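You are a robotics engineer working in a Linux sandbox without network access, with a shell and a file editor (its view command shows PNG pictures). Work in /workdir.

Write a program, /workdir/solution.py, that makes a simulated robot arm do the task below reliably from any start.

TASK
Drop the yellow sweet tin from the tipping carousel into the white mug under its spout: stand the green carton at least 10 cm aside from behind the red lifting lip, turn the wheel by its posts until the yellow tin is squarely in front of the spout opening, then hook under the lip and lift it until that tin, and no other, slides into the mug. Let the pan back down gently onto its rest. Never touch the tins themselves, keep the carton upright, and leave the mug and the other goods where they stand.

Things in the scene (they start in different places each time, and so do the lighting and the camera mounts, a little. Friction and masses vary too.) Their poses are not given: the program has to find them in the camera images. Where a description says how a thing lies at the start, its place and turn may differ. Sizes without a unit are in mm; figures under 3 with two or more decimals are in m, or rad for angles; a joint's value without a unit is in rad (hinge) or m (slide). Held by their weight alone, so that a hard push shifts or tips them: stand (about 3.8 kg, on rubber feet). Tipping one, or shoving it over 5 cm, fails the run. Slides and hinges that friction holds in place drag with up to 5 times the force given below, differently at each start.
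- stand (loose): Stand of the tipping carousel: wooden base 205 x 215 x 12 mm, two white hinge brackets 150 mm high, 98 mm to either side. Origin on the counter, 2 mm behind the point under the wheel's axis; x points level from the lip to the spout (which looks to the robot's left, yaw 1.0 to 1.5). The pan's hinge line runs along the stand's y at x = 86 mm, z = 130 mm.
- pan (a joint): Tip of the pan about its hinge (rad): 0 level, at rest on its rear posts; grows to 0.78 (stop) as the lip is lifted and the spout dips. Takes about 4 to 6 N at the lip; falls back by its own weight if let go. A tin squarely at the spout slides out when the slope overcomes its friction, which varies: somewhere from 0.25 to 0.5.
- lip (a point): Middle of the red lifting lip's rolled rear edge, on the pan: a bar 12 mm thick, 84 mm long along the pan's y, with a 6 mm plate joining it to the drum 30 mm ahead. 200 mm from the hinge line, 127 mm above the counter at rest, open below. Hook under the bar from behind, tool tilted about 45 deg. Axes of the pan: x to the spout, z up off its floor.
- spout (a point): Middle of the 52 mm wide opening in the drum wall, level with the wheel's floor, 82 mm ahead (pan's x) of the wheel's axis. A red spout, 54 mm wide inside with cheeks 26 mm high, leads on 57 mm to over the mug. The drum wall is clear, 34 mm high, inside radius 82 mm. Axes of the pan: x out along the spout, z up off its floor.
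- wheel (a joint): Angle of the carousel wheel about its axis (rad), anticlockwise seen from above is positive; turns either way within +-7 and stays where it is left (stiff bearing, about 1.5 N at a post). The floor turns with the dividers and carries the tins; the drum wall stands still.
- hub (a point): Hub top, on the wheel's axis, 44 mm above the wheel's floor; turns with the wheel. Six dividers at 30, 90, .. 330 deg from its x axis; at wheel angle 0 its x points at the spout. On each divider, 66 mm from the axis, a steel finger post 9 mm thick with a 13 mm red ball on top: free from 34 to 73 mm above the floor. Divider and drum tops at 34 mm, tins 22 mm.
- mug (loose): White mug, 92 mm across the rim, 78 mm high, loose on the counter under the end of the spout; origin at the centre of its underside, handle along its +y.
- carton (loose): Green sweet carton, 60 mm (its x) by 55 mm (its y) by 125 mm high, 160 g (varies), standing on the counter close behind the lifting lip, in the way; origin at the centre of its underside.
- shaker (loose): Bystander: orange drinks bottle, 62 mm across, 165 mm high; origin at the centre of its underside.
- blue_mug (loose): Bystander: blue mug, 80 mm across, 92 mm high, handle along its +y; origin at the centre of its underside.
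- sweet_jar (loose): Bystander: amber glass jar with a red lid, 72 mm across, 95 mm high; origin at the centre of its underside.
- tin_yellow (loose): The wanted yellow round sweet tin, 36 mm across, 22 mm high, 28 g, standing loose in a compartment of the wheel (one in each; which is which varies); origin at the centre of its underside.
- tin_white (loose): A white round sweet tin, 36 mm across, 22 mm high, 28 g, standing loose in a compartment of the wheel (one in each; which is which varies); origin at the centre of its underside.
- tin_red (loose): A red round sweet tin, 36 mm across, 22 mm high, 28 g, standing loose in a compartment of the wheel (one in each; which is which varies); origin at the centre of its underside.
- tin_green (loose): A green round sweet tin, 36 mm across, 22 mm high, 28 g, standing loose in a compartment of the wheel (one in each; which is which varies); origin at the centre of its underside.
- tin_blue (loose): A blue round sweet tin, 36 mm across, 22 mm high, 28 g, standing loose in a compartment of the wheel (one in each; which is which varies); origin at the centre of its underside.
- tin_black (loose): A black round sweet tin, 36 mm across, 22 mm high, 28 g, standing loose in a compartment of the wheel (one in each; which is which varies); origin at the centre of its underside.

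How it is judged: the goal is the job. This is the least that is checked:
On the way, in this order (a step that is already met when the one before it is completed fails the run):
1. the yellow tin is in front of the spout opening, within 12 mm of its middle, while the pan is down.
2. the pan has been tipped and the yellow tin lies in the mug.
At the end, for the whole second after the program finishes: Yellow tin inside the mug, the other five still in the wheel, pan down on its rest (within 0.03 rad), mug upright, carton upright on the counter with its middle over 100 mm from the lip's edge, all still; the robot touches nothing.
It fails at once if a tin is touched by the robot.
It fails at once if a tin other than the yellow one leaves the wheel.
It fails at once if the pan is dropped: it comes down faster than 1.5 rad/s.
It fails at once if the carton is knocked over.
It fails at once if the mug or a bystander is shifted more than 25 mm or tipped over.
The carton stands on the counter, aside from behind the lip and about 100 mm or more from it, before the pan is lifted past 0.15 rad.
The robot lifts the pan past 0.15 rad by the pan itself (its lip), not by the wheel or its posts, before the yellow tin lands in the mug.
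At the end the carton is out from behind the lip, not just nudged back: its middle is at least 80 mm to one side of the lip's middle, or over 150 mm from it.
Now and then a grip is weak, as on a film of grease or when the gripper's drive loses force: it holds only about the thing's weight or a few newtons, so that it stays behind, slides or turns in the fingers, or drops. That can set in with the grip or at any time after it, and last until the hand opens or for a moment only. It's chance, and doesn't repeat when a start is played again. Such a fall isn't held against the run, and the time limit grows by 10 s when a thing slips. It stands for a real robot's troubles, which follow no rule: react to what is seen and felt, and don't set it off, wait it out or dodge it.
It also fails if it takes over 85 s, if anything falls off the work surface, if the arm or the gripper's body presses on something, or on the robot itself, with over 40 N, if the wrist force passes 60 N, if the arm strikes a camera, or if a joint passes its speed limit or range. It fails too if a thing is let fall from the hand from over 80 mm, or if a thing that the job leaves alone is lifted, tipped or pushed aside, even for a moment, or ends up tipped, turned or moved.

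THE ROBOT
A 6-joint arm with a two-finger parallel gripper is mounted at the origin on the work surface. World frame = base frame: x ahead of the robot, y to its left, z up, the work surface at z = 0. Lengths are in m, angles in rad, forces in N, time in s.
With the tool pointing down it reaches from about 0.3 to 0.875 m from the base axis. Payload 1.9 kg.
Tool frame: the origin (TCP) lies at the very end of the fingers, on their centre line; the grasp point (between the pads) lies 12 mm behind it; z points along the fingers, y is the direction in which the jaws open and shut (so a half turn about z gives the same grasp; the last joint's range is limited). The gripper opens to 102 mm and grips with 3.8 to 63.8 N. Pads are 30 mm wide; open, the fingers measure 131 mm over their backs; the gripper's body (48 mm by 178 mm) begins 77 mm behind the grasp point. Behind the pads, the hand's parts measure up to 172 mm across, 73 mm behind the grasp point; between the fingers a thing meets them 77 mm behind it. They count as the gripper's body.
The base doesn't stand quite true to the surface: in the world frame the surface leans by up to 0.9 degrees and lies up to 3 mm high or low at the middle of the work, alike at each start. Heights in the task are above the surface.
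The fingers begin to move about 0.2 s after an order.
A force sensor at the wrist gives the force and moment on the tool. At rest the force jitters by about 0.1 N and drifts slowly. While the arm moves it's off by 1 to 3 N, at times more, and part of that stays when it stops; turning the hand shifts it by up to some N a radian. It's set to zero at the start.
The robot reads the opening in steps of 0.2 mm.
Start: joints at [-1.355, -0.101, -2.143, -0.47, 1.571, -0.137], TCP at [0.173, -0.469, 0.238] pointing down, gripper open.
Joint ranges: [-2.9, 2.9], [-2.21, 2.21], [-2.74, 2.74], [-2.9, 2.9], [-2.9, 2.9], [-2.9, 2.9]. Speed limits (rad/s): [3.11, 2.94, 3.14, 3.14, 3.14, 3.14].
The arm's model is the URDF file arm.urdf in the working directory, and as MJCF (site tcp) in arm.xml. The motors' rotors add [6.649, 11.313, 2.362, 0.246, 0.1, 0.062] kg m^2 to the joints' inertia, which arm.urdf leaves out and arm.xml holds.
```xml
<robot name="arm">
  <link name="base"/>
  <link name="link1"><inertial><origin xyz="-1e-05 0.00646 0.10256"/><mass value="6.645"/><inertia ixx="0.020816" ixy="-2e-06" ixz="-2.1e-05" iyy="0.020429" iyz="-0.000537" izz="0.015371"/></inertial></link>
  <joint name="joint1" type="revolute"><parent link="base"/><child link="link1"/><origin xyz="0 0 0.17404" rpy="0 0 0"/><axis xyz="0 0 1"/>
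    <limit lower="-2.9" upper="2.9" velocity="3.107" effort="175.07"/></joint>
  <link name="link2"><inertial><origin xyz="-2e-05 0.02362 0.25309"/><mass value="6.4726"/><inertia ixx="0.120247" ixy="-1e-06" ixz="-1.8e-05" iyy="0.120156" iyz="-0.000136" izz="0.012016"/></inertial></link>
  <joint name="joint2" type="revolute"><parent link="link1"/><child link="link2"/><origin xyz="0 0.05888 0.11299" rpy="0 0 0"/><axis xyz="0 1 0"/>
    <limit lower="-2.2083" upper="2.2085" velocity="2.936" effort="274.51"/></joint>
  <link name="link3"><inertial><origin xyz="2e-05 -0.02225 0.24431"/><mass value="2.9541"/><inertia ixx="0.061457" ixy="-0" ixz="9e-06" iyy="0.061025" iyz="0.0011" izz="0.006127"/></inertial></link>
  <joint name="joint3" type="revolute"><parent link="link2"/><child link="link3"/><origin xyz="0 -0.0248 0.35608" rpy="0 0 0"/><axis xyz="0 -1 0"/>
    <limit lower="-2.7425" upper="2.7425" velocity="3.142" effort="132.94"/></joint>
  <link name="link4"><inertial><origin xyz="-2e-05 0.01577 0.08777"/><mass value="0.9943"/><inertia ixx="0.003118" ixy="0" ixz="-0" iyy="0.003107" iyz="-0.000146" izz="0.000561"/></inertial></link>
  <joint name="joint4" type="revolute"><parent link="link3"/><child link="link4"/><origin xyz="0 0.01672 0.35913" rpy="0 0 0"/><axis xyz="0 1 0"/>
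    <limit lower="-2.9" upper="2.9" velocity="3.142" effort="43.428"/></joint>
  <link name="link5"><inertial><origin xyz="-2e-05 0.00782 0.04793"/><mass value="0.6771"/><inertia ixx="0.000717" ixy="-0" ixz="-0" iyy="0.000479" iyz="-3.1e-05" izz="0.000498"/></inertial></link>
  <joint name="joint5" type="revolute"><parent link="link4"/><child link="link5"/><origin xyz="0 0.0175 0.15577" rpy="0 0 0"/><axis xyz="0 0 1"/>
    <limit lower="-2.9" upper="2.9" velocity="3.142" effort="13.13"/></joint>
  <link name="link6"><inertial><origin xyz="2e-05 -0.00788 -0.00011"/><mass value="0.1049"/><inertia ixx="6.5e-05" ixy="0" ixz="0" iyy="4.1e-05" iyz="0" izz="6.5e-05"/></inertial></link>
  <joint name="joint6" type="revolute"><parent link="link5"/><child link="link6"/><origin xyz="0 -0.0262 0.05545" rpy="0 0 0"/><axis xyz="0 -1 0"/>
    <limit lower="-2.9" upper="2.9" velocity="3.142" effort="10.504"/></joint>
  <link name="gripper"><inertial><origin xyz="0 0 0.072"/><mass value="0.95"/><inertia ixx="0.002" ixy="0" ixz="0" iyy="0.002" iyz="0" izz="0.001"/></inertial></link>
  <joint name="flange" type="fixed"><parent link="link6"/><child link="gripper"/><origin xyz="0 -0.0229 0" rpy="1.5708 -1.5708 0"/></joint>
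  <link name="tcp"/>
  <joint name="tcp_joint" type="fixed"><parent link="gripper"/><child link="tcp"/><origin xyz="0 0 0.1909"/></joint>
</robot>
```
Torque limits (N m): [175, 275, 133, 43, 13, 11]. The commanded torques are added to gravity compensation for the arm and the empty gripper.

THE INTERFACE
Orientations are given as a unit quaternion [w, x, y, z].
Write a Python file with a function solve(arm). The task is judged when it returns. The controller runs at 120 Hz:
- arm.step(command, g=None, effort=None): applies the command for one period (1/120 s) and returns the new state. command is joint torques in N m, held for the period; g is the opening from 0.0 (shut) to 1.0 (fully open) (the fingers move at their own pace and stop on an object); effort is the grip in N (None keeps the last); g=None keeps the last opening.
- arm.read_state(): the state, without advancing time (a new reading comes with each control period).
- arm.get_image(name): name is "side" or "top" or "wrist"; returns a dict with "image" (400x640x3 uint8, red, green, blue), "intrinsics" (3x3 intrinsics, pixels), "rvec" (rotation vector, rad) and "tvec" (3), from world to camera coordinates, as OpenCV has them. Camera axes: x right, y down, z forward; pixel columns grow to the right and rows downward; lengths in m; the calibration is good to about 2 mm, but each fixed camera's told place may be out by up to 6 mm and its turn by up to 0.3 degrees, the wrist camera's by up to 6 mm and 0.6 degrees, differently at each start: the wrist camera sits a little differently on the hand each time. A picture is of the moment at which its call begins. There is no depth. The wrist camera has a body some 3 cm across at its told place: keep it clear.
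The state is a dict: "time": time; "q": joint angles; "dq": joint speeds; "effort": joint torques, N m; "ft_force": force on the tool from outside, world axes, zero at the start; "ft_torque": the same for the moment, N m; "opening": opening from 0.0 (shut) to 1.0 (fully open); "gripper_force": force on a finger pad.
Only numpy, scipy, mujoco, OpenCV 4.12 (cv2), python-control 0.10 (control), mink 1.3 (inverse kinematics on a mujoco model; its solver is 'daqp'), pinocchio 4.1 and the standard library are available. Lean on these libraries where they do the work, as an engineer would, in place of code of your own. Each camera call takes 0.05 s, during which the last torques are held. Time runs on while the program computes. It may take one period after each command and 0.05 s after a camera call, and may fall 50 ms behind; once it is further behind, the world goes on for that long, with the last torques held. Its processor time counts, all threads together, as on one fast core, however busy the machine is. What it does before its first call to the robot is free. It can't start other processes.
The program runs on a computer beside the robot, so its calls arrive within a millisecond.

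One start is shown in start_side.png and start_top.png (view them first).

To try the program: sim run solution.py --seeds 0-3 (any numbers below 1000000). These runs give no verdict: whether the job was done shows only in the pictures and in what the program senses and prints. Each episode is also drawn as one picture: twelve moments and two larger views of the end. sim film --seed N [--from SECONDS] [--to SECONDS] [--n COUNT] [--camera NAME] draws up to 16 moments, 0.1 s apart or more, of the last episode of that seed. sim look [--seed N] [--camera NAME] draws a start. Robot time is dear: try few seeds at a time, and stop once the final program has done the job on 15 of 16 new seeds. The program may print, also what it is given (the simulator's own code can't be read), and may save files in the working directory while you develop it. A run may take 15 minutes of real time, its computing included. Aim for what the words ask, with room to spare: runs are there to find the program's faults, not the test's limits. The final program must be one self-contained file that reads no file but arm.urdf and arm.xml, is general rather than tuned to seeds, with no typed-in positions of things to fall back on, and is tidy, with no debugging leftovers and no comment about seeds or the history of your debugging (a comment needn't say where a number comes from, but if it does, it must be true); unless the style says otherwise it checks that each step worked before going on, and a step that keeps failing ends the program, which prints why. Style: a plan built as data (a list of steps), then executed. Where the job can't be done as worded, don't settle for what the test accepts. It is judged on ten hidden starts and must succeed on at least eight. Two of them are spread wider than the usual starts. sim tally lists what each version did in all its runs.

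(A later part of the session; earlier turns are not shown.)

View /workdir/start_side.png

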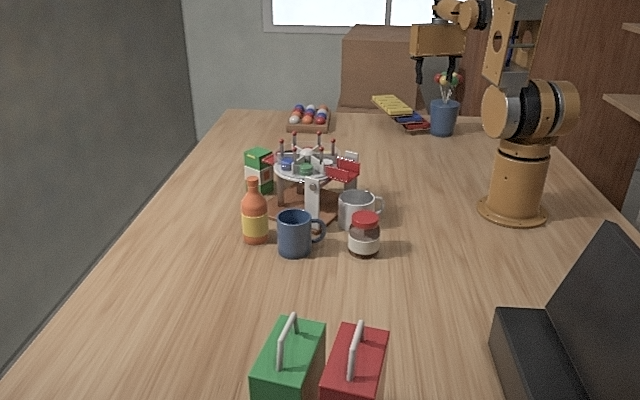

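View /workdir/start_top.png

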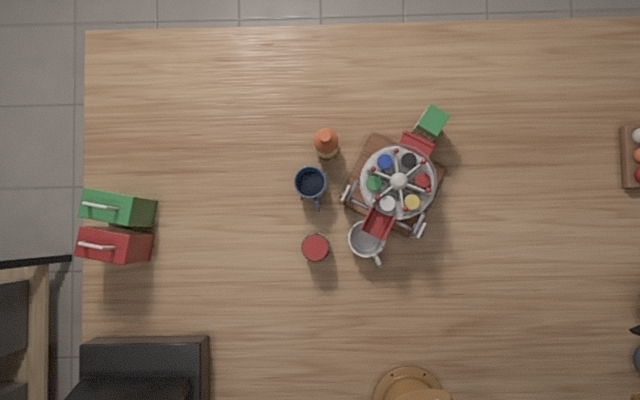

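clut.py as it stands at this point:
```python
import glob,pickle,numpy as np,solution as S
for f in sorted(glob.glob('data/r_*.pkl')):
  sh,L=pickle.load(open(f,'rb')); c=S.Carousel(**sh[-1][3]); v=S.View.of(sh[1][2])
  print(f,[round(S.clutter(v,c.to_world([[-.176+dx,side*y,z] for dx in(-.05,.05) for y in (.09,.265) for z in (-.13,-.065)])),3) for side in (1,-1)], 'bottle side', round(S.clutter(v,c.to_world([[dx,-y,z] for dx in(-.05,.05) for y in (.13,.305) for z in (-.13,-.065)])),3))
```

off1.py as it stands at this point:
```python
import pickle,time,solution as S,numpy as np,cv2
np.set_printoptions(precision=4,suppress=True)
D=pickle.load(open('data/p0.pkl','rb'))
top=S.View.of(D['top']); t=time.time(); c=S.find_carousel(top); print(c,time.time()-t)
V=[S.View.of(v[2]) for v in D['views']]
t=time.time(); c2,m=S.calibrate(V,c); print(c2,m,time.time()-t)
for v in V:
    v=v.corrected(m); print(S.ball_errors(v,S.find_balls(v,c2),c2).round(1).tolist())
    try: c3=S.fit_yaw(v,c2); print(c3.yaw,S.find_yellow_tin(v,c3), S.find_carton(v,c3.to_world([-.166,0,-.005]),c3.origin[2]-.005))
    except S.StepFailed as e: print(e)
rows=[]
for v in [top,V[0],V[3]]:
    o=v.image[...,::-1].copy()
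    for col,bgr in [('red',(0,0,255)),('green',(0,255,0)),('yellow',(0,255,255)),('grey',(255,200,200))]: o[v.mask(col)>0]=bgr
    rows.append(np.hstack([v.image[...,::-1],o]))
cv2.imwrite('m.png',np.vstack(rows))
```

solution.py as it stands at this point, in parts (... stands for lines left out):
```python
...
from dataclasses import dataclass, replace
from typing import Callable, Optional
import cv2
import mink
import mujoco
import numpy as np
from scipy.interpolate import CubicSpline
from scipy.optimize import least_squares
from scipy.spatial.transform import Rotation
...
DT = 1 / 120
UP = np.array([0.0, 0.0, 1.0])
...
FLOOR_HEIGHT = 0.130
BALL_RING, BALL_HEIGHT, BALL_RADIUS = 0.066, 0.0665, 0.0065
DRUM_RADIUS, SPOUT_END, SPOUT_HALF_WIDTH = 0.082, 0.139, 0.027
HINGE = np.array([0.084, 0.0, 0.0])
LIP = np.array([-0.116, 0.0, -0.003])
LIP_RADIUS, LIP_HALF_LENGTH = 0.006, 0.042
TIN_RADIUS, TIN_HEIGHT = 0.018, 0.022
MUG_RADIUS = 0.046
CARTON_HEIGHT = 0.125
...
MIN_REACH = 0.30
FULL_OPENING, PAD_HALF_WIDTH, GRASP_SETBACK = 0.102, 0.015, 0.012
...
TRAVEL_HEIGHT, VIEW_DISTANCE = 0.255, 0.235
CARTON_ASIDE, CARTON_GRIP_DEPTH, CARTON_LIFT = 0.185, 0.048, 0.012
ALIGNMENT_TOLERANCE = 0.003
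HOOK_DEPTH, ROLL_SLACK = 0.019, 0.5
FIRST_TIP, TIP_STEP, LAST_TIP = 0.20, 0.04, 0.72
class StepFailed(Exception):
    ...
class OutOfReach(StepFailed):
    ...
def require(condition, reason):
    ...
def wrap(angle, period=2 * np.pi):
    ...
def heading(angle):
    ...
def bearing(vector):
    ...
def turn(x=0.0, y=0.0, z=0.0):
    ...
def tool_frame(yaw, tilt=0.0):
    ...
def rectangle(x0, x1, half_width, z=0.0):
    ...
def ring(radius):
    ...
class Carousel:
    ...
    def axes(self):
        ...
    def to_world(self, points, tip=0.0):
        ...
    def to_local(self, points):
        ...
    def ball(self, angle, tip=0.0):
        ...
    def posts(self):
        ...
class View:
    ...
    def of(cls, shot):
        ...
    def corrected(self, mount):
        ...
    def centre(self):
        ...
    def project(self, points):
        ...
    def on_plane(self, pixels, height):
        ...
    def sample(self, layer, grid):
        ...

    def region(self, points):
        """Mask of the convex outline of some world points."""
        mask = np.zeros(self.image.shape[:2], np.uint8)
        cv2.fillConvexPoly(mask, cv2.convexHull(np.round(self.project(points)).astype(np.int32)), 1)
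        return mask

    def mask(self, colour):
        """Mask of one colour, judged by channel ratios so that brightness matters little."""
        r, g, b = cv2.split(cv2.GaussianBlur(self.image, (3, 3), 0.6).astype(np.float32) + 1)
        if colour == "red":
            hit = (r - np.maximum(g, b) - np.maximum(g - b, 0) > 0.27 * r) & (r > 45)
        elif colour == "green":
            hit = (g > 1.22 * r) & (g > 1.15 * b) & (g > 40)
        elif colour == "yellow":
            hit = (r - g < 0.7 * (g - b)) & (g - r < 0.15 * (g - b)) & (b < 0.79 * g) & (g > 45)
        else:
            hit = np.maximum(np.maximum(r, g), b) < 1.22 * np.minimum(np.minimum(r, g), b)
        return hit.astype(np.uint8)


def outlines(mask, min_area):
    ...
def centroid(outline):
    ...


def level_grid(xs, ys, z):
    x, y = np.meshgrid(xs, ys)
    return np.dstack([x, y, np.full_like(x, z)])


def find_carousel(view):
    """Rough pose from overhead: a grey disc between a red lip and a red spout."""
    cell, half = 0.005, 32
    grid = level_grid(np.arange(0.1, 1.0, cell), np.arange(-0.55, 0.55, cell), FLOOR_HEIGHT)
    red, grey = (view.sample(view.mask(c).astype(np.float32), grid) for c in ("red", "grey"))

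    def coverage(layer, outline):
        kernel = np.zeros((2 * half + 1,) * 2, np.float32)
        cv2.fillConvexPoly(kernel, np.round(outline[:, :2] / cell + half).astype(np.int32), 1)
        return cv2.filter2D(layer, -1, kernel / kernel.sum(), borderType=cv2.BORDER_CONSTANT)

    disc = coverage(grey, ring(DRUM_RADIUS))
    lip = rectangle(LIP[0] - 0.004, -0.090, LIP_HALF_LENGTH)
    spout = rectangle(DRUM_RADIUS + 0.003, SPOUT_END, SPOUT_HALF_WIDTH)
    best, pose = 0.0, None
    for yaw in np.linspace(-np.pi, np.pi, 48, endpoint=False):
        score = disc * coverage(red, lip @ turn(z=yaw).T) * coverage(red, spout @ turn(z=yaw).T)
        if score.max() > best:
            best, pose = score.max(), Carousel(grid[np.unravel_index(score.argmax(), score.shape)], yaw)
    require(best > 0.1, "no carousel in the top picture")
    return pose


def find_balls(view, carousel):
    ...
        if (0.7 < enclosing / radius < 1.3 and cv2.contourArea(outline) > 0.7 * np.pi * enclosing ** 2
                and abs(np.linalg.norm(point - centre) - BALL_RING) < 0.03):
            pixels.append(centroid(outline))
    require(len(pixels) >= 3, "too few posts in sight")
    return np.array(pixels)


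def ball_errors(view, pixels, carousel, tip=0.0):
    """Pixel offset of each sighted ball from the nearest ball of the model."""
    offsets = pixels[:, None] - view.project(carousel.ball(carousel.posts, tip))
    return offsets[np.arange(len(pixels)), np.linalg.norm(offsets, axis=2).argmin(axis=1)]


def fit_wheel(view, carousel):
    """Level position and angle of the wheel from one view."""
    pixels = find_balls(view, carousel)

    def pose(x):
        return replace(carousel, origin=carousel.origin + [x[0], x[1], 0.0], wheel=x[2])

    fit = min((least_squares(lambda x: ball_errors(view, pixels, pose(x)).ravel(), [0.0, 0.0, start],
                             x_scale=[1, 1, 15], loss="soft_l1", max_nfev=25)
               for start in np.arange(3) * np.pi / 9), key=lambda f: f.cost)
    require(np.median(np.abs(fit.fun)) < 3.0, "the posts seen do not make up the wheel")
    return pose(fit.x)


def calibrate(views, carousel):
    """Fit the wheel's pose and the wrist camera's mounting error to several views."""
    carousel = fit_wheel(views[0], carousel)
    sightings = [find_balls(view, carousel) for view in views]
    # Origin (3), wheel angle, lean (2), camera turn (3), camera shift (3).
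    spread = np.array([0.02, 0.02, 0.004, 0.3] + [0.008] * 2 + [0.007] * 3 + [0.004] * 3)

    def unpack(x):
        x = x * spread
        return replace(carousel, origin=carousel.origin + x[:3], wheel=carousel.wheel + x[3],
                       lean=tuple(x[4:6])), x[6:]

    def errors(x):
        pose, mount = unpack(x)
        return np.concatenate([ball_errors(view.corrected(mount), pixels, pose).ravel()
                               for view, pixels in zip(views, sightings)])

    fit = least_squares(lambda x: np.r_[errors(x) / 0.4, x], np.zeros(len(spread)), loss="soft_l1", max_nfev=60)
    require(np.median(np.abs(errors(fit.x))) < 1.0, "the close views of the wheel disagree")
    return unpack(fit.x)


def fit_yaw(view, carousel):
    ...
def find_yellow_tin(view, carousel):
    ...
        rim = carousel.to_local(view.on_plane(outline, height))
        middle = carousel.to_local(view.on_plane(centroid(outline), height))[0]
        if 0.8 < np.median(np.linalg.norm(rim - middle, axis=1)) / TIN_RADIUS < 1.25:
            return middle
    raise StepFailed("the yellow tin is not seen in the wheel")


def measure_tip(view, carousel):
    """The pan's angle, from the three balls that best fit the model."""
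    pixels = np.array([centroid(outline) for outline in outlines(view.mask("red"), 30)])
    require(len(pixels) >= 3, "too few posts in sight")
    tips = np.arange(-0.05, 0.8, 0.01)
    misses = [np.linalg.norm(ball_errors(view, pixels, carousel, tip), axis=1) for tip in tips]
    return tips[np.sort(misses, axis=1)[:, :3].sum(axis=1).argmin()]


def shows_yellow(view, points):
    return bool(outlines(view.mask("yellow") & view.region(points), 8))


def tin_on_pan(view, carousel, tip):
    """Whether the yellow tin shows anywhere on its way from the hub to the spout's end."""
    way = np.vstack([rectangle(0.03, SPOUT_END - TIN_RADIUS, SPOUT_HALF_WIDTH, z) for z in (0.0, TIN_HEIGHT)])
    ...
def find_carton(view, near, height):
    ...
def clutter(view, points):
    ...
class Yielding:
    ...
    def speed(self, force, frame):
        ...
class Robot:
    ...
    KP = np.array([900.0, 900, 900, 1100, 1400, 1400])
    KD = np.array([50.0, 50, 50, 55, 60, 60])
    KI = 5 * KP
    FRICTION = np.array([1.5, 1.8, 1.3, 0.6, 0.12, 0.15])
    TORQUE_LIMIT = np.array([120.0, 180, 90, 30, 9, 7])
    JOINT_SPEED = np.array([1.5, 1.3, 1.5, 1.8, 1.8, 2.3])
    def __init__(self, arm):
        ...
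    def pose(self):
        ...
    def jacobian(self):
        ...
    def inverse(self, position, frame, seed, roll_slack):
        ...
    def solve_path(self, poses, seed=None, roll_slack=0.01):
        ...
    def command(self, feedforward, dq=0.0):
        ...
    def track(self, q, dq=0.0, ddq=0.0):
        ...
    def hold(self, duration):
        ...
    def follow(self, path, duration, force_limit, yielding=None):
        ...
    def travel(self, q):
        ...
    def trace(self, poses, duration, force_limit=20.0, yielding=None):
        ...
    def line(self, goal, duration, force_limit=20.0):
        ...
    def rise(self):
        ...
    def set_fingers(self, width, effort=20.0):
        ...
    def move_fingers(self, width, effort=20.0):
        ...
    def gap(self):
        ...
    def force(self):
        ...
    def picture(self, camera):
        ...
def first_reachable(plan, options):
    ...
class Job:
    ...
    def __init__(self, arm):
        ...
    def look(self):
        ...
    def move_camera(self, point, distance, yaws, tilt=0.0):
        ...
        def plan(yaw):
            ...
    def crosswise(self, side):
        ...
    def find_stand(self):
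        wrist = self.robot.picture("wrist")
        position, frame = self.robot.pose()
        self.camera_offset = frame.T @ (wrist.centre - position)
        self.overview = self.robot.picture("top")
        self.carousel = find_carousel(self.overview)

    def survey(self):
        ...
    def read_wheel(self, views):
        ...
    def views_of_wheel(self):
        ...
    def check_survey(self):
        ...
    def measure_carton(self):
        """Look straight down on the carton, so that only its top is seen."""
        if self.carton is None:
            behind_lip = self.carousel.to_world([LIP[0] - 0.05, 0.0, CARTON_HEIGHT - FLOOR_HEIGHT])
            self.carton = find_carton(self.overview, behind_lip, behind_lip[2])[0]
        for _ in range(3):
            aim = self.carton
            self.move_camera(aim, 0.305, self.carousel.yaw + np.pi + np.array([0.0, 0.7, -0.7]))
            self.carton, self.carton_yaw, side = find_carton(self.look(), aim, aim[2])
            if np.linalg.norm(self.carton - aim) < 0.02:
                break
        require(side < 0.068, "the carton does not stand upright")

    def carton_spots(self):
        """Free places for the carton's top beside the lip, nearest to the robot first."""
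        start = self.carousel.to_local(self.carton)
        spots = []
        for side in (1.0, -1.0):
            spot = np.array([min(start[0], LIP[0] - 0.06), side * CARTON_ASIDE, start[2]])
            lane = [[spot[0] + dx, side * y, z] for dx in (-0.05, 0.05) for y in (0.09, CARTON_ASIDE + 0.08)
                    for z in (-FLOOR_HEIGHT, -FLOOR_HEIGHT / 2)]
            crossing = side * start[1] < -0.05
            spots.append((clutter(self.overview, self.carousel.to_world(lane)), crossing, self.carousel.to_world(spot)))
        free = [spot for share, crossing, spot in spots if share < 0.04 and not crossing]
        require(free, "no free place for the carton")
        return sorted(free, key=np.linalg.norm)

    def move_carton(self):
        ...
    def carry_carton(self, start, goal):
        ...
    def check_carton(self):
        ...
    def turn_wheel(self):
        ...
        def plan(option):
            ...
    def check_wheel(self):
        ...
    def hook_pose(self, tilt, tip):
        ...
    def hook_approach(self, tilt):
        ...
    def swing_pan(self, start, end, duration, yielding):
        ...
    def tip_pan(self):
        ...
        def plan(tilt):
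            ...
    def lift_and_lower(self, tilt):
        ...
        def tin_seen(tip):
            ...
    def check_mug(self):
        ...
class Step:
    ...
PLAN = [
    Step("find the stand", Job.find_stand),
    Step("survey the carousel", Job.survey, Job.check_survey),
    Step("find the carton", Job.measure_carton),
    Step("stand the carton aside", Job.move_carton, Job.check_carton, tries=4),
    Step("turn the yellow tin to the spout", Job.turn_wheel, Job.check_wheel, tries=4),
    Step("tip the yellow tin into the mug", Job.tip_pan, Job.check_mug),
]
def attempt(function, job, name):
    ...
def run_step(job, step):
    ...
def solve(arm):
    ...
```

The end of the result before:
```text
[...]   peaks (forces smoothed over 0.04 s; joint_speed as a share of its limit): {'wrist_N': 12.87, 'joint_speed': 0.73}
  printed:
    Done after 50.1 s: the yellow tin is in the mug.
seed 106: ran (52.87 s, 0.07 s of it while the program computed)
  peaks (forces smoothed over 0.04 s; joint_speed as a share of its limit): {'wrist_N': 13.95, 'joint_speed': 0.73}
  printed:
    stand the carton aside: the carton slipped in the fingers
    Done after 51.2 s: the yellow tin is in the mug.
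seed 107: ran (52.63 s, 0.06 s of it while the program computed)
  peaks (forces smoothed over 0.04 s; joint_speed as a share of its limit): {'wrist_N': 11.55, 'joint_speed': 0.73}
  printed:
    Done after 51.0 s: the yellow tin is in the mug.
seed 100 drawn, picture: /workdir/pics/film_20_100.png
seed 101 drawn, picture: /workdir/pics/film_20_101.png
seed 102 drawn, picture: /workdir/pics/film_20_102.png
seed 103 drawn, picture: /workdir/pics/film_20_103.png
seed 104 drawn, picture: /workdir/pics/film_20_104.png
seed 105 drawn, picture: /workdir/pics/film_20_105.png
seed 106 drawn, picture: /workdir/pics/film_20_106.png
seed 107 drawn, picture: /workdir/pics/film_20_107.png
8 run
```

```bash
cd /workdir; p=$(sim look --seed 102 --camera top | cut -d' ' -f2); python3 -c "
import cv2,numpy as np,solution as S
im=cv2.imread('$p'); v=S.View(im[...,::-1].copy(),None,None,None)
o=im.copy(); O=S.outlines(v.mask('green'),5); cv2.drawContours(o,O,-1,(255,0,255),1)
for c in O: print(cv2.contourArea(c),cv2.minAreaRect(c),im[int(S.centroid(c)[1]),int(S.centroid(c)[0])][::-1])
cv2.imwrite('m.png',cv2.resize(np.hstack([im[50:300,250:550],o[50:300,250:550]]),None,fx=3,fy=3))"
```

View /workdir/m.png

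View /workdir/pics/film_20_106.png

```text
1567.0 ((106.17359924316406, 214.40753173828125), (73.34683990478516, 29.48616600036621), 10.619654655456543) [134 138 126]
351.0 ((394.75, 143.75), (17.677669525146484, 21.21320343017578), 45.0) [ 99 130  99]
101.0 ((362.0000305175781, 175.00003051757812), (11.31370735168457, 11.31370735168457), 45.0) [ 92 125  93]
```

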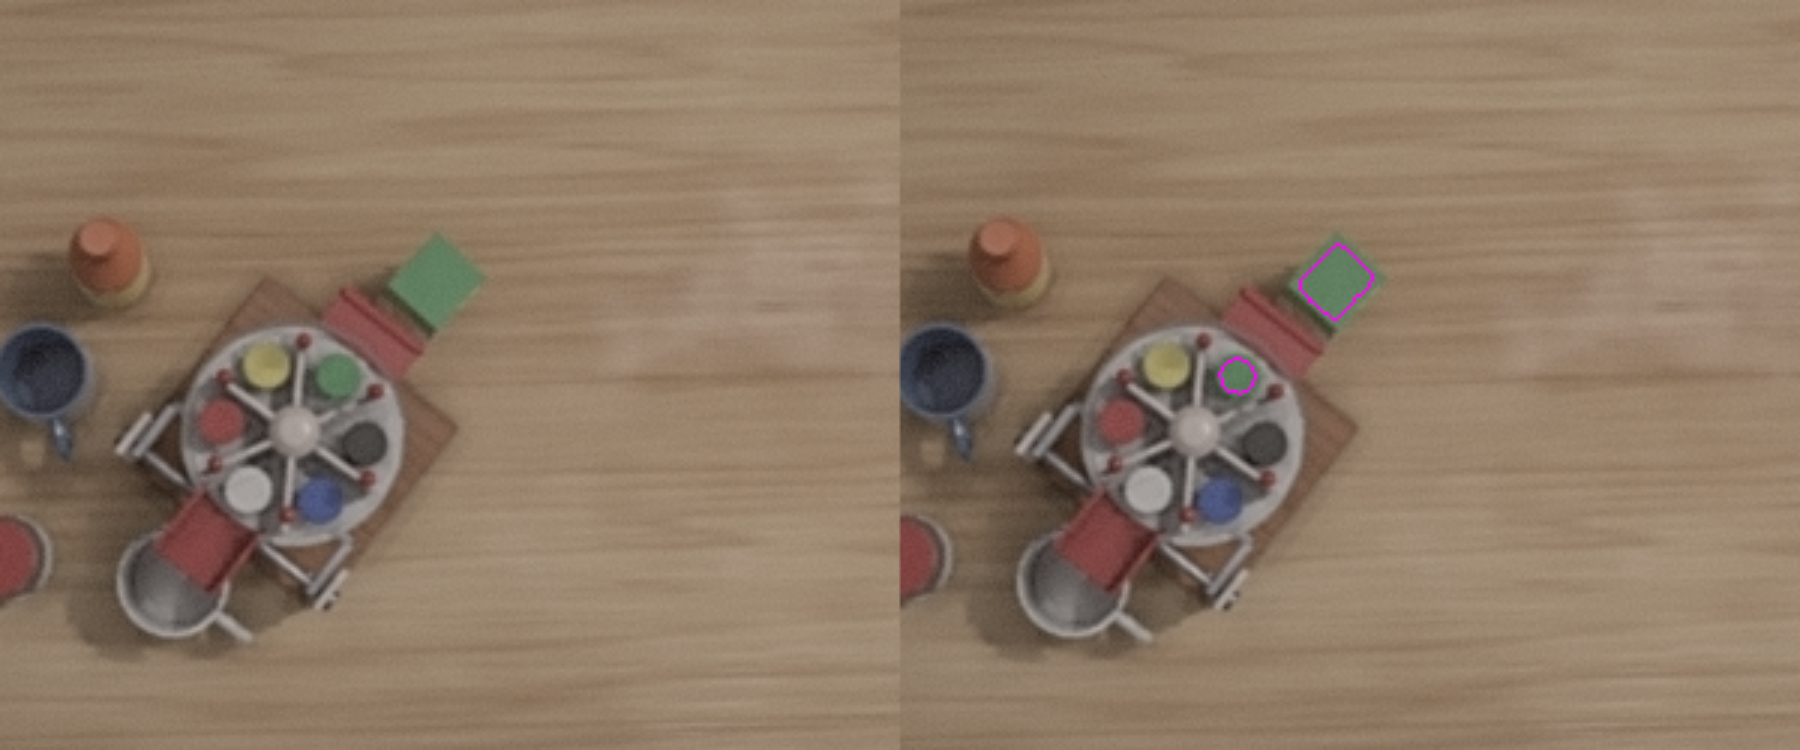

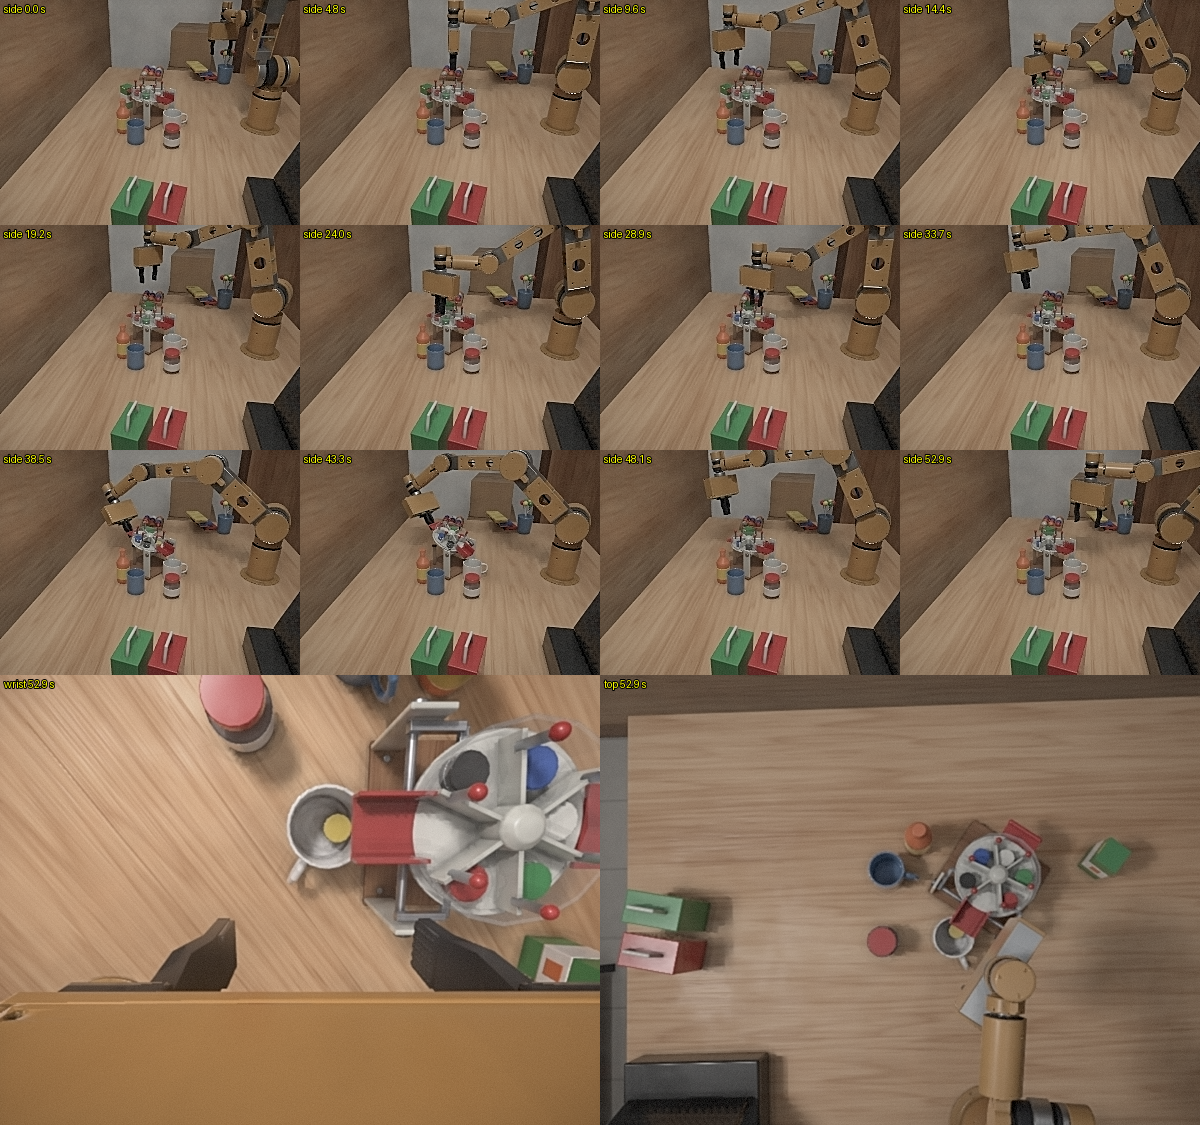

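```bash
cd /workdir; python3 - <<'E'
s=open('solution.py').read()
def rep(a,b):
    global s
    assert s.count(a)==1,(a,s.count(a))
    s=s.replace(a,b)
rep("(g > 1.22 * r) & (g > 1.15 * b) & (g > 40)","(g > 1.1 * r) & (g > 1.08 * b) & (g > 40)")
rep("(r - np.maximum(g, b) - np.maximum(g - b, 0) > 0.27 * r) & (r > 45)","(r - np.maximum(g, b) - 2 * np.maximum(g - b, 0) > 0.19 * r) & (r > 45)")
rep('''        if self.carton is None:
            behind_lip = self.carousel.to_world([LIP[0] - 0.05, 0.0, CARTON_HEIGHT - FLOOR_HEIGHT])
            self.carton = find_carton(self.overview, behind_lip, behind_lip[2])[0]
        for _ in range(3):
            aim = self.carton
''','''        behind_lip = self.carousel.to_world([LIP[0] - 0.05, 0.0, CARTON_HEIGHT - FLOOR_HEIGHT])
        for _ in range(3):
            aim = behind_lip if self.carton is None else self.carton
''')
rep('''            crossing = side * start[1] < -0.05
            spots.append((clutter(self.overview, self.carousel.to_world(lane)), crossing, self.carousel.to_world(spot)))
        free = [spot for share, crossing, spot in spots if share < 0.04 and not crossing]
        require(free, "no free place for the carton")
        return sorted(free, key=np.linalg.norm)''','''            crosses_lip = side * start[1] < -0.05
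            if not crosses_lip and clutter(self.overview, self.carousel.to_world(lane)) < 0.04:
                spots.append(self.carousel.to_world(spot))
        require(spots, "no free place for the carton")
        return sorted(spots, key=np.linalg.norm)''')
open('solution.py','w').write(s)
E
cat > stress.py <<'E'
import glob,pickle,cv2,numpy as np,solution as S
from dataclasses import replace
np.set_printoptions(precision=1,suppress=True,linewidth=200)
mods={'none':lambda x:x,'veil':lambda x:.7*x+.3*200,'dim':lambda x:.55*x,'warm':lambda x:x*[1.05,1,.93],'cool':lambda x:x*[.94,1,1.06],'bright':lambda x:1.25*x}
for f in sorted(glob.glob('data/r_*.pkl')):
  sh,L=pickle.load(open(f,'rb')); ref=S.Carousel(**sh[-1][3]); print(f)
  for name,m in mods.items():
    V=[replace(S.View.of(s[2]),image=m(s[2]['image'].astype(float)).clip(0,255).astype(np.uint8)) for s in sh[1:6]]
    out=[]
    try:
        c=S.find_carousel(V[0]); c,mt=S.calibrate(V[1:4],c); out+=[(c.origin-ref.origin)*1000,[len(S.find_balls(v,c)) for v in V[1:4]]]
        for v in V[1:3]:
            try:
                v=v.corrected(mt); c2=S.fit_yaw(v,S.fit_wheel(v,c)); out+=[f'{np.degrees(c2.yaw-ref.yaw):.1f}',S.find_yellow_tin(v,c2)[:2]*1000]
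            except S.StepFailed as e: out.append(str(e))
        aim=c2.to_world([-.166,0,-.005]); k=S.find_carton(V[4].corrected(mt),aim,aim[2]); out+=[c2.to_local(k[0])[:2]*1000,f'{k[2]*1000:.0f}']
    except S.StepFailed as e: out.append(str(e))
    print('  ',name,*out)
E
python3 stress.py
cat > tops.py <<'E'
import subprocess,pickle,cv2,numpy as np,solution as S,re
from dataclasses import replace
src=open('solution.py').read().replace('    return pose\n\n\ndef find_balls','    return pose,best\n\n\ndef find_balls'); G={'__name__':'solution'}; exec(src,G)
v=S.View.of(pickle.load(open('data/p0.pkl','rb'))['top'])
for s in [102]+list(range(300,330)):
    p=subprocess.check_output(['sim','look','--seed',str(s),'--camera','top'],text=True).split()[1]
    w=replace(v,image=cv2.imread(p)[...,::-1].copy())
    try: c,b=G['find_carousel'](w); print(s,p[-8:],c.origin[:2].round(2),round(c.yaw,2),round(b,2),[round(float(S.clutter(w,c.to_world([[-.176+dx,side*y,z] for dx in(-.05,.05) for y in (.09,.265) for z in (-.13,-.065)]))),3) for side in (1,-1)])
    except Exception as e: print(s,p,e)
E
python3 tops.py
```

```text
data/r_447_211.pkl
   none [-0.3 -0.  -0.4] [3, 4, 4] 0.1 [28.1 48.7] -0.0 [28.  48.5] [-169.1   -6.6] 60
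   veil [-0.1  0.1  0.1] [4, 4, 5] 0.0 [28.7 49.4] -0.2 [28.1 49.2] [-169.3   -6.8] 59
   dim [-0.2  0.1 -0.1] [3, 4, 5] 0.2 [28.8 49.1] -0.2 [28.3 49.1] [-169.   -7.] 60
   warm [-0.2 -0.  -0.4] [4, 4, 4] 0.1 [28.2 48.4] 0.0 [28.  48.2] [-169.    -6.1] 59
   cool [-0.1  0.3 -0.2] [3, 4, 5] -0.1 [27.9 49.1] -0.1 [27.9 48.8] [-169.3   -6.5] 61
   bright [-0.3 -0.  -0.5] [3, 4, 4] 0.0 [28.  48.7] 0.2 [28.  48.4] [-169.   -6.] 60
data/r_506_164.pkl
   none [-0.3 -0.3 -0.2] [4, 4, 5] 0.3 [-27.9  48.7] 0.4 [-27.8  48.1] [-169.7  -11. ] 60
   veil [0.1 0.  0.4] [5, 5, 3] 0.2 [-28.3  49. ] 0.2 [-28.3  48.6] [-169.4  -11.1] 58
   dim [-0.3 -0.2 -0.1] [4, 4, 5] 0.1 [-28.2  48.6] 0.3 [-28.3  48.6] [-169.7  -11.1] 60
   warm [-0.   0.1  0.7] [5, 5, 4] -0.2 [-27.9  48.3] 0.0 [-27.8  47.7] [-169.6  -11.5] 59
   cool [-0.1 -0.3 -0.4] [5, 5, 5] 0.3 [-27.9  48.8] 0.4 [-27.6  48.1] [-169.4  -10.8] 61
   bright [-0.3 -0.3 -0.1] [4, 4, 5] 0.4 [-27.8  48.7] 0.4 [-27.9  48.1] [-169.7  -11. ] 60
data/r_508_230.pkl
   none too few posts in sight
   veil [ 0.   0.2 -0.2] [5, 5, 4] 0.4 [-28.6 -48.3] -0.1 [-28.2 -48.5] [-167.4  -16.7] 59
   dim [-0.  -0.2  0.1] [4, 4, 3] 0.4 [-28.6 -48.2] 0.0 [-28.1 -48.8] [-167.   -16.3] 61
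   warm [-0.  -0.1  0.2] [4, 4, 3] 0.4 [-28.2 -48.1] -0.1 [-27.4 -48.2] [-166.8  -16.6] 60
   cool [ 0.1 -0.3  0.3] [4, 4, 3] 0.5 [-27.9 -47.9] -0.0 [-27.3 -48.1] [-166.7  -16.8] 61
   bright too few posts in sight
data/r_518_135.pkl
   none [ 0.1  0.1 -1.2] [4, 4, 3] -0.0 [28.1 48.8] -0.1 [28.1 48.8] [-169.2    4.2] 58
   veil [-0.2 -0.1  0.1] [5, 5, 4] 0.3 [28.5 48.9] 0.1 [28.6 48.7] [-169.5    4.6] 58
   dim [ 0.   0.1 -1.2] [4, 4, 3] -0.1 [28.1 48.8] -0.1 [28.2 48.7] [-169.3    4.3] 59
   warm [ 0.2 -0.4  0.8] [5, 5, 3] 0.4 [28.6 48.3] 0.1 [28.4 48.5] [-168.9    4.6] 58
   cool [ 0.3  0.2 -0. ] [4, 5, 4] -0.3 [27.9 49. ] -0.2 [28.1 48.6] [-169.4    4.2] 60
   bright [ 0.1  0.2 -1.2] [4, 4, 3] -0.1 [28.1 48.8] -0.2 [28.  48.9] [-169.3    4.1] 58
data/r_551_-7.pkl
   none [ 0.   0.1 -0.5] [4, 4, 5] -0.1 [ 27.2 -48.2] -0.1 [ 27.8 -48.6] [-168.     4.9] 60
   veil [-0. -0.  0.] [5, 5, 5] -0.1 [ 27.9 -48.4] 0.2 [ 28.1 -49. ] [-168.2    5.9] 59
   dim [ 0.   0.  -0.6] [4, 4, 5] -0.1 [ 27.5 -48.1] -0.1 [ 28.3 -48.9] [-168.1    5.1] 60
   warm [ 0.2 -0.1 -0.1] [5, 4, 4] 0.1 [ 27.3 -48.2] -0.1 [ 28.1 -48.6] [-167.8    5.1] 60
   cool [ 0.1  0.  -0.2] [4, 4, 5] -0.2 [ 27.1 -48. ] -0.1 [ 27.7 -48.6] [-168.     4.9] 61
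   bright [ 0.   0.  -0.4] [4, 4, 5] -0.1 [ 27.  -48.2] -0.1 [ 27.7 -48.7] [-168.    5.] 60
data/r_552_-14.pkl
   none [ 0.  -0.2 -0.1] [4, 4, 4] 0.2 [28.  48.9] 0.1 [27.9 49. ] [-170.8  -12.8] 59
   veil [ 0.1 -0.3 -0. ] [4, 4, 4] 0.5 [28.3 49.5] -0.0 [28.1 49.7] [-170.6  -13.4] 58
   dim [ 0.  -0.2 -0.1] [4, 3, 4] 0.3 [28.  49.6] -0.1 [28.1 49.6] [-170.6  -13.6] 59
   warm [ 0.1 -0.1  0.2] [4, 4, 4] 0.1 [27.8 49. ] 0.0 [27.9 48.9] [-170.8  -13. ] 58
   cool [ 0.1 -0.1 -0.3] [4, 4, 4] 0.1 [27.8 49. ] 0.1 [28.  49.3] [-170.8  -12.9] 60
   bright [ 0.1 -0.2  0.1] [4, 3, 4] 0.2 [27.9 48.8] 0.1 [27.8 49.2] [-170.7  -13. ] 59
data/r_572_124.pkl
   none [-0.4  0.2 -0.2] [4, 4, 4] 0.4 [28.1 48.1] 0.3 [28.  47.7] [-170.8    3.1] 60
   veil [ 0.  -0.1  0.7] [5, 5, 5] -0.0 [28.3 48.7] -0.1 [28.1 48.6] [-170.4    2.4] 59
   dim [-0.4  0.2 -0.3] [4, 4, 4] 0.2 [27.9 48.6] 0.3 [28.  48.2] [-170.7    3.2] 60
   warm [-0.4  0.1 -0.4] [4, 4, 3] 0.3 [28.  48.4] 0.2 [28.2 47.7] [-170.9    3.4] 59
   cool [ 0.1 -0.1 -0.2] [4, 4, 4] 0.1 [28.2 48.1] 0.2 [28.1 47.4] [-170.3    3.5] 61
   bright [-0.5  0.2 -0.2] [4, 4, 4] 0.4 [28.1 48. ] 0.3 [28.  47.6] [-170.8    3. ] 60
data/r_608_126.pkl
   none [ 0.2 -0.2 -0.3] [3, 4, 3] -0.1 [-28.2  48.7] 0.2 [-27.6  47.8] [-172.9   10.8] 60
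   veil [ 0.1 -0.  -0. ] [5, 5, 4] 0.1 [-28.4  49.4] 0.1 [-28.5  48.7] [-172.9   10.5] 59
   dim [ 0.2 -0.2 -0.3] [3, 4, 3] -0.1 [-28.3  49.1] 0.1 [-28.2  48.8] [-172.9   10.7] 60
   warm [-0.1 -0.2 -0.4] [5, 5, 3] 0.0 [-28.1  48.5] 0.1 [-27.7  47.6] [-173.    10.2] 59
   cool [ 0.1  0.  -0.3] [4, 4, 4] -0.2 [-28.3  48.5] 0.0 [-28.   47.9] [-173.1   10.4] 61
   bright [ 0.2 -0.2 -0.3] [3, 4, 3] -0.1 [-28.3  48.8] 0.2 [-27.7  47.8] [-172.9   10.8] 60
102 ok_9.png [0.54 0.14] 2.49 0.48 [0.0, 0.0]
300 k_10.png [0.56 0.11] 2.49 0.45 [0.0, 0.0]
301 k_11.png [0.55 0.1 ] 2.75 0.55 [0.0, 0.0]
302 k_12.png [0.51 0.19] 2.62 0.63 [0.0, 0.0]
303 k_13.png [0.62 0.06] 2.49 0.52 [0.0, 0.0]
304 k_14.png [0.53 0.17] 2.62 0.57 [0.0, 0.0]
305 k_15.png [0.47 0.22] 2.49 0.55 [0.0, 0.0]
306 k_16.png [0.53 0.13] 2.75 0.52 [0.0, 0.0]
307 k_17.png [0.53 0.11] 2.75 0.53 [0.0, 0.0]
308 k_18.png [0.58 0.08] 2.49 0.54 [0.0, 0.0]
309 k_19.png [0.55 0.05] 2.62 0.55 [0.0, 0.0]
310 k_20.png [0.55 0.24] 2.62 0.59 [0.0, 0.0]
311 k_21.png [0.55 0.12] 2.62 0.57 [0.0, 0.0]
312 k_22.png [0.56 0.13] 2.23 0.56 [0.0, 0.0]
313 k_23.png [0.54 0.13] 2.49 0.56 [0.0, 0.0]
314 k_24.png [0.56 0.21] 2.62 0.51 [0.0, 0.0]
315 k_25.png [0.51 0.17] 2.62 0.59 [0.0, 0.0]
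316 k_26.png [0.55 0.11] 2.49 0.52 [0.0, 0.0]
317 k_27.png [0.55 0.16] 2.75 0.47 [0.0, 0.0]
318 k_28.png [0.58 0.16] 2.36 0.63 [0.0, 0.0]
319 k_29.png [0.53 0.2 ] 2.36 0.49 [0.0, 0.0]
320 k_30.png [0.54 0.12] 2.62 0.56 [0.0, 0.0]
321 k_31.png [0.52 0.2 ] 2.62 0.59 [0.0, 0.0]
322 k_32.png [ 0.55 -0.02] 2.49 0.51 [0.0, 0.0]
323 k_33.png [0.58 0.03] 2.62 0.61 [0.0, 0.0]
324 k_34.png [0.58 0.09] 2.49 0.56 [0.0, 0.0]
325 k_35.png [ 0.55 -0.01] 2.62 0.6 [0.0, 0.0]
326 k_36.png [ 0.53 -0.01] 2.88 0.47 [0.0, 0.0]
327 k_37.png [0.58 0.07] 2.36 0.58 [0.0, 0.0]
328 k_38.png [0.57 0.11] 2.62 0.6 [0.0, 0.0]
329 k_39.png [0.53 0.13] 2.88 0.42 [0.0, 0.0]
```

```bash
cd /workdir; python3 - <<'E'
s=open('solution.py').read()
def rep(a,b):
    global s
    assert s.count(a)==1,(a,s.count(a))
    s=s.replace(a,b)
def between(a,b,new):
    global s
    i=s.index(a); j=s.index(b,i); s=s[:i]+new+s[j:]
between("    def mask(self","        elif colour == \"green\"",'''    def channels(self):
        return cv2.split(cv2.GaussianBlur(self.image, (3, 3), 0.6).astype(np.float32) + 1)

    def redness(self):
        r, g, b = self.channels()
        return (r - np.maximum(g, b) - 2 * np.maximum(g - b, 0)) / r * (r > 45)

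    def mask(self, colour):
        """Mask of red, green, yellow or grey, judged by channel ratios so that brightness matters little."""
        r, g, b = self.channels()
        if colour == "red":
            hit = self.redness() > 0.19
''')
between("def find_balls","def ball_errors",'''def red_patches(view):
    """Red outlines at several levels: the low ones bear glare, the high ones part close neighbours."""
    redness = view.redness()
    return [outline for level in (0.28, 0.19, 0.37, 0.46)
            for outline in outlines((redness > level).astype(np.uint8), 30)]


def find_balls(view, carousel, fewest):
    """Pixels of the posts' red balls; those that run into other red things are left out."""
    centre = carousel.to_world(BALL_HEIGHT * UP)
    pixels = []
    for outline in red_patches(view):
        pixel = centroid(outline)
        point = view.on_plane(pixel, centre[2])[0]
        radius = BALL_RADIUS * view.intrinsics[0, 0] / (view.rotation @ point + view.translation)[2]
        enclosing = cv2.minEnclosingCircle(outline)[1]
        ball_like = 0.7 < enclosing / radius < 1.3 and cv2.contourArea(outline) > 0.7 * np.pi * enclosing ** 2
        on_ring = abs(np.linalg.norm(point - centre) - BALL_RING) < 0.03
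        if ball_like and on_ring and all(np.linalg.norm(pixel - other) > radius for other in pixels):
            pixels.append(pixel)
    require(len(pixels) >= fewest, "too few posts in sight")
    return np.array(pixels)


''')
rep('''def ball_errors(view, pixels, carousel, tip=0.0):''','''def ball_errors(view, pixels, carousel):''')
rep("view.project(carousel.ball(carousel.posts, tip))","view.project(carousel.ball(carousel.posts))")
rep("pixels = find_balls(view, carousel)","pixels = find_balls(view, carousel, 3)")
rep("[find_balls(view, carousel) for","[find_balls(view, carousel, 2) for")
between("def measure_tip","def shows_yellow",'''def measure_tip(view, carousel):
    """The pan's angle, from the three balls of the model that come nearest to red patches."""
    pixels = np.array([centroid(outline) for outline in red_patches(view)])
    require(len(pixels) >= 3, "too few posts in sight")
    tips = np.arange(-0.05, 0.8, 0.01)
    balls = view.project(np.array([carousel.ball(carousel.posts, tip) for tip in tips]))
    misses = np.linalg.norm(balls[:, :, None] - pixels, axis=3).min(axis=2)
    return tips[np.sort(misses, axis=1)[:, :3].sum(axis=1).argmin()]


''')
open('solution.py','w').write(s)
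E
sed -i 's/S.find_balls(v,c)/S.find_balls(v,c,0)/' stress.py; python3 stress.py | awk 'NR%7!=1' | cut -c1-120
python3 - <<'E'
import glob,pickle,numpy as np,solution as S,time
for f in sorted(glob.glob('data/r_*.pkl')):
  sh,L=pickle.load(open(f,'rb')); c=S.Carousel(**sh[-1][3]); m=sh[-1][4]
  i0=[i for i,s in enumerate(sh) if i>1 and s[1]!='wrist'][0]
  W=[S.View.of(s[2]).corrected(m) for s in sh[i0:] if s[1]=='wrist']
  t=time.time(); r=[round(S.measure_tip(v,c),2) for v in (W[0],W[-2])]; t=(time.time()-t)/2
  G=[S.View.of(s[2]).mask('green') for s in sh[5:12]]
  reg=np.zeros_like(G[0]); reg[215:310,270:430]=1; g=G[1]&reg
  print(f,*r,round(t,3),[round(float((x&g).sum()/g.sum()),2) for x in G[2:6]])
E
```

```text
   none [-0.2  0.1  0. ] [4, 4, 5] 0.0 [28.1 48.7] -0.2 [27.8 48.7] [-168.9   -7.1] 60
   veil [0.1 0.2 0.2] [5, 5, 5] -0.0 [28.6 49.5] -0.3 [28.1 49.4] [-169.1   -6.8] 59
   dim [-0.1  0.1 -0.1] [4, 4, 5] 0.1 [28.7 49.1] -0.2 [28.3 49. ] [-169.1   -6.9] 60
   warm [-0.3  0.2  0.3] [6, 5, 5] 0.2 [28.  48.2] -0.1 [27.9 48.4] [-169.    -6.6] 59
   cool [-0.1  0.2 -0.1] [6, 5, 5] -0.0 [28.  48.8] -0.2 [27.9 48.9] [-169.1   -6.6] 61
   bright [-0.2  0.1 -0.1] [4, 4, 5] -0.1 [27.9 48.7] -0.0 [27.8 48.6] [-169.    -6.3] 60
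   none [ 0.  -0.2  0.2] [5, 5, 5] 0.2 [-27.8  48.8] 0.3 [-27.6  48.1] [-169.4  -11. ] 60
   veil [-0.  -0.   0.4] [5, 5, 3] 0.2 [-28.3  49. ] 0.3 [-28.3  48.6] [-169.5  -11.1] 58
   dim [ 0.  -0.2  0.1] [5, 5, 5] -0.0 [-28.1  48.6] 0.3 [-28.1  48.5] [-169.4  -11. ] 60
   warm [ 0.  -0.   0.5] [5, 5, 5] -0.1 [-27.8  48.4] 0.2 [-27.6  47.7] [-169.5  -11.1] 59
   cool [ 0.1 -0.2 -0.2] [5, 5, 5] 0.2 [-27.8  48.7] 0.4 [-27.6  48.1] [-169.3  -10.9] 61
   bright [ 0.1 -0.2  0.3] [5, 5, 5] 0.3 [-27.6  48.7] 0.3 [-27.7  48.1] [-169.4  -11. ] 60
   none [ 0.1  0.2 -0.4] [5, 5, 4] 0.1 [-27.9 -47.8] -0.2 [-27.4 -48.2] [-167.1  -16.4] 61
   veil [ 0.1  0.3 -0.1] [5, 5, 4] 0.3 [-28.5 -48.3] -0.2 [-28.3 -48.4] [-167.3  -16.6] 59
   dim [ 0.1  0.2 -0.2] [5, 5, 4] 0.2 [-28.3 -48.2] -0.2 [-28.1 -48.6] [-167.1  -16.4] 61
   warm [ 0.1 -0.  -0.2] [5, 5, 3] 0.2 [-27.9 -48. ] -0.1 [-27.4 -48.2] [-167.   -16.3] 60
   cool [ 0.1 -0.  -0.4] [5, 5, 4] 0.3 [-27.7 -47.8] -0.2 [-27.3 -48.1] [-166.8  -16.9] 61
   bright [ 0.1  0.3 -0.4] [5, 5, 4] 0.1 [-27.7 -47.9] -0.2 [-27.4 -48.1] [-167.3  -16.3] 61
   none [-0.1  0.   0.2] [5, 6, 4] 0.0 [28.2 48.6] -0.0 [28.1 48.7] [-169.4    4.3] 59
   veil [0.1 0.  0.4] [6, 5, 4] 0.1 [28.5 49.1] -0.1 [28.4 48.9] [-169.4    4.5] 57
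   dim [ 0.1  0.  -0.3] [6, 5, 3] -0.1 [28.2 48.8] -0.1 [28.2 48.7] [-169.2    4.2] 59
   warm [0.1 0.  0.5] [6, 5, 4] 0.2 [28.4 48.5] -0.2 [28.1 48.8] [-169.2    4.1] 58
   cool [0.2 0.1 0.2] [6, 5, 4] -0.2 [28.1 48.8] -0.2 [28.  48.6] [-169.3    4.2] 60
   bright [-0.   0.1  0. ] [5, 5, 4] 0.0 [28.2 48.6] -0.1 [28.1 48.8] [-169.3    4.2] 59
   none [ 0.1 -0.1 -0.3] [5, 5, 5] -0.1 [ 27.3 -48.2] -0.1 [ 27.9 -48.7] [-167.8    4.9] 60
   veil [ 0.1 -0.1 -0. ] [5, 5, 5] -0.1 [ 28.  -48.3] 0.2 [ 28.2 -49.1] [-168.1    5.9] 59
   dim [ 0.1 -0.1 -0.3] [5, 5, 5] -0.1 [ 27.7 -48.2] -0.1 [ 28.4 -48.9] [-168.    5.] 60
   warm [ 0.1 -0.1 -0.5] [5, 5, 5] 0.1 [ 27.3 -48.4] -0.1 [ 28.2 -48.7] [-167.8    5. ] 60
   cool [ 0.2 -0.2 -0.1] [5, 5, 5] -0.1 [ 27.3 -48.1] -0.1 [ 27.8 -48.6] [-167.8    4.8] 61
   bright [ 0.2 -0.1 -0.5] [5, 5, 5] -0.1 [ 27.3 -48.1] -0.1 [ 27.8 -48.6] [-167.8    4.9] 60
   none [ 0.  -0.3 -0.1] [4, 5, 5] 0.3 [28.2 48.8] 0.2 [28.1 48.9] [-170.6  -12.7] 59
   veil [ 0.2 -0.   0.5] [4, 5, 5] 0.5 [28.1 49.5] -0.1 [28. 50.] [-170.5  -13.6] 58
   dim [ 0.1 -0.3 -0.1] [4, 4, 5] 0.3 [28.2 49.6] -0.1 [28.3 49.5] [-170.5  -13.5] 59
   warm [-0.1 -0.1 -0. ] [4, 5, 5] 0.2 [27.7 48.9] 0.2 [28.1 48.7] [-171.   -12.8] 58
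   cool [ 0.1  0.1 -0. ] [6, 5, 6] 0.1 [27.7 49. ] 0.0 [27.9 49.4] [-170.9  -13. ] 60
   bright [-0.  -0.2 -0.2] [4, 5, 5] 0.2 [27.9 48.8] 0.2 [27.9 48.9] [-170.8  -12.7] 59
   none [0.1 0.1 0.6] [5, 5, 6] 0.1 [28.5 48.3] -0.0 [28. 48.] [-170.3    2.6] 60
   veil [0.1 0.  0.8] [5, 5, 5] -0.1 [28.2 48.8] -0.2 [28.2 48.6] [-170.3    2.3] 59
   dim [ 0.  -0.1  0.3] [5, 5, 5] 0.1 [28.2 48.6] 0.1 [28.2 48.3] [-170.2    2.8] 60
   warm [0.1 0.3 0.5] [5, 5, 6] 0.0 [28.2 48.6] -0.3 [28.  48.2] [-170.5    2.6] 59
   cool [ 0.3 -0.   0.6] [5, 5, 6] -0.1 [28.3 48.2] 0.0 [28.1 47.7] [-170.2    3.2] 61
   bright [0.  0.1 0.6] [5, 5, 6] 0.1 [28.5 48.2] -0.0 [28.  47.9] [-170.3    2.5] 60
   none [ 0.1 -0.2 -0.1] [5, 5, 4] -0.0 [-28.1  48.6] 0.1 [-27.7  47.9] [-172.8   10.4] 60
   veil [0.1 0.1 0.2] [5, 6, 4] 0.1 [-28.4  49.3] -0.1 [-28.7  48.8] [-172.9   10.2] 59
   dim [ 0.1 -0.2 -0.1] [5, 5, 4] -0.0 [-28.3  49.1] 0.0 [-28.2  48.8] [-172.8   10.3] 60
   warm [ 0.1 -0.1  0.2] [5, 5, 4] -0.1 [-28.1  48.5] -0.1 [-27.7  47.6] [-172.8   10.1] 59
   cool [ 0.1 -0.2 -0.3] [5, 5, 4] -0.1 [-28.1  48.5] 0.1 [-27.9  47.8] [-172.8   10.6] 61
   bright [ 0.1 -0.1 -0.1] [5, 5, 4] -0.1 [-28.2  48.6] 0.0 [-27.8  47.9] [-172.8   10.4] 60
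data/r_447_211.pkl 0.19 0.0 0.03 [0.99, 0.99, 0.99, 1.0]
data/r_506_164.pkl 0.2 0.0 0.021 [0.98, 0.97, 0.97, 0.97]
data/r_508_230.pkl 0.2 0.0 0.027 [1.0, 1.0, 1.0, 0.99]
data/r_518_135.pkl 0.2 0.0 0.022 [0.99, 0.99, 0.99, 0.99]
data/r_551_-7.pkl 0.19 -0.01 0.022 [0.99, 0.99, 0.99, 0.99]
data/r_552_-14.pkl 0.15 0.0 0.023 [0.96, 0.96, 0.92, 0.0]
data/r_572_124.pkl 0.19 0.0 0.021 [0.91, 0.0, 1.0, 1.0]
data/r_608_126.pkl 0.19 0.0 0.021 [0.99, 0.98, 0.98, 0.98]
```

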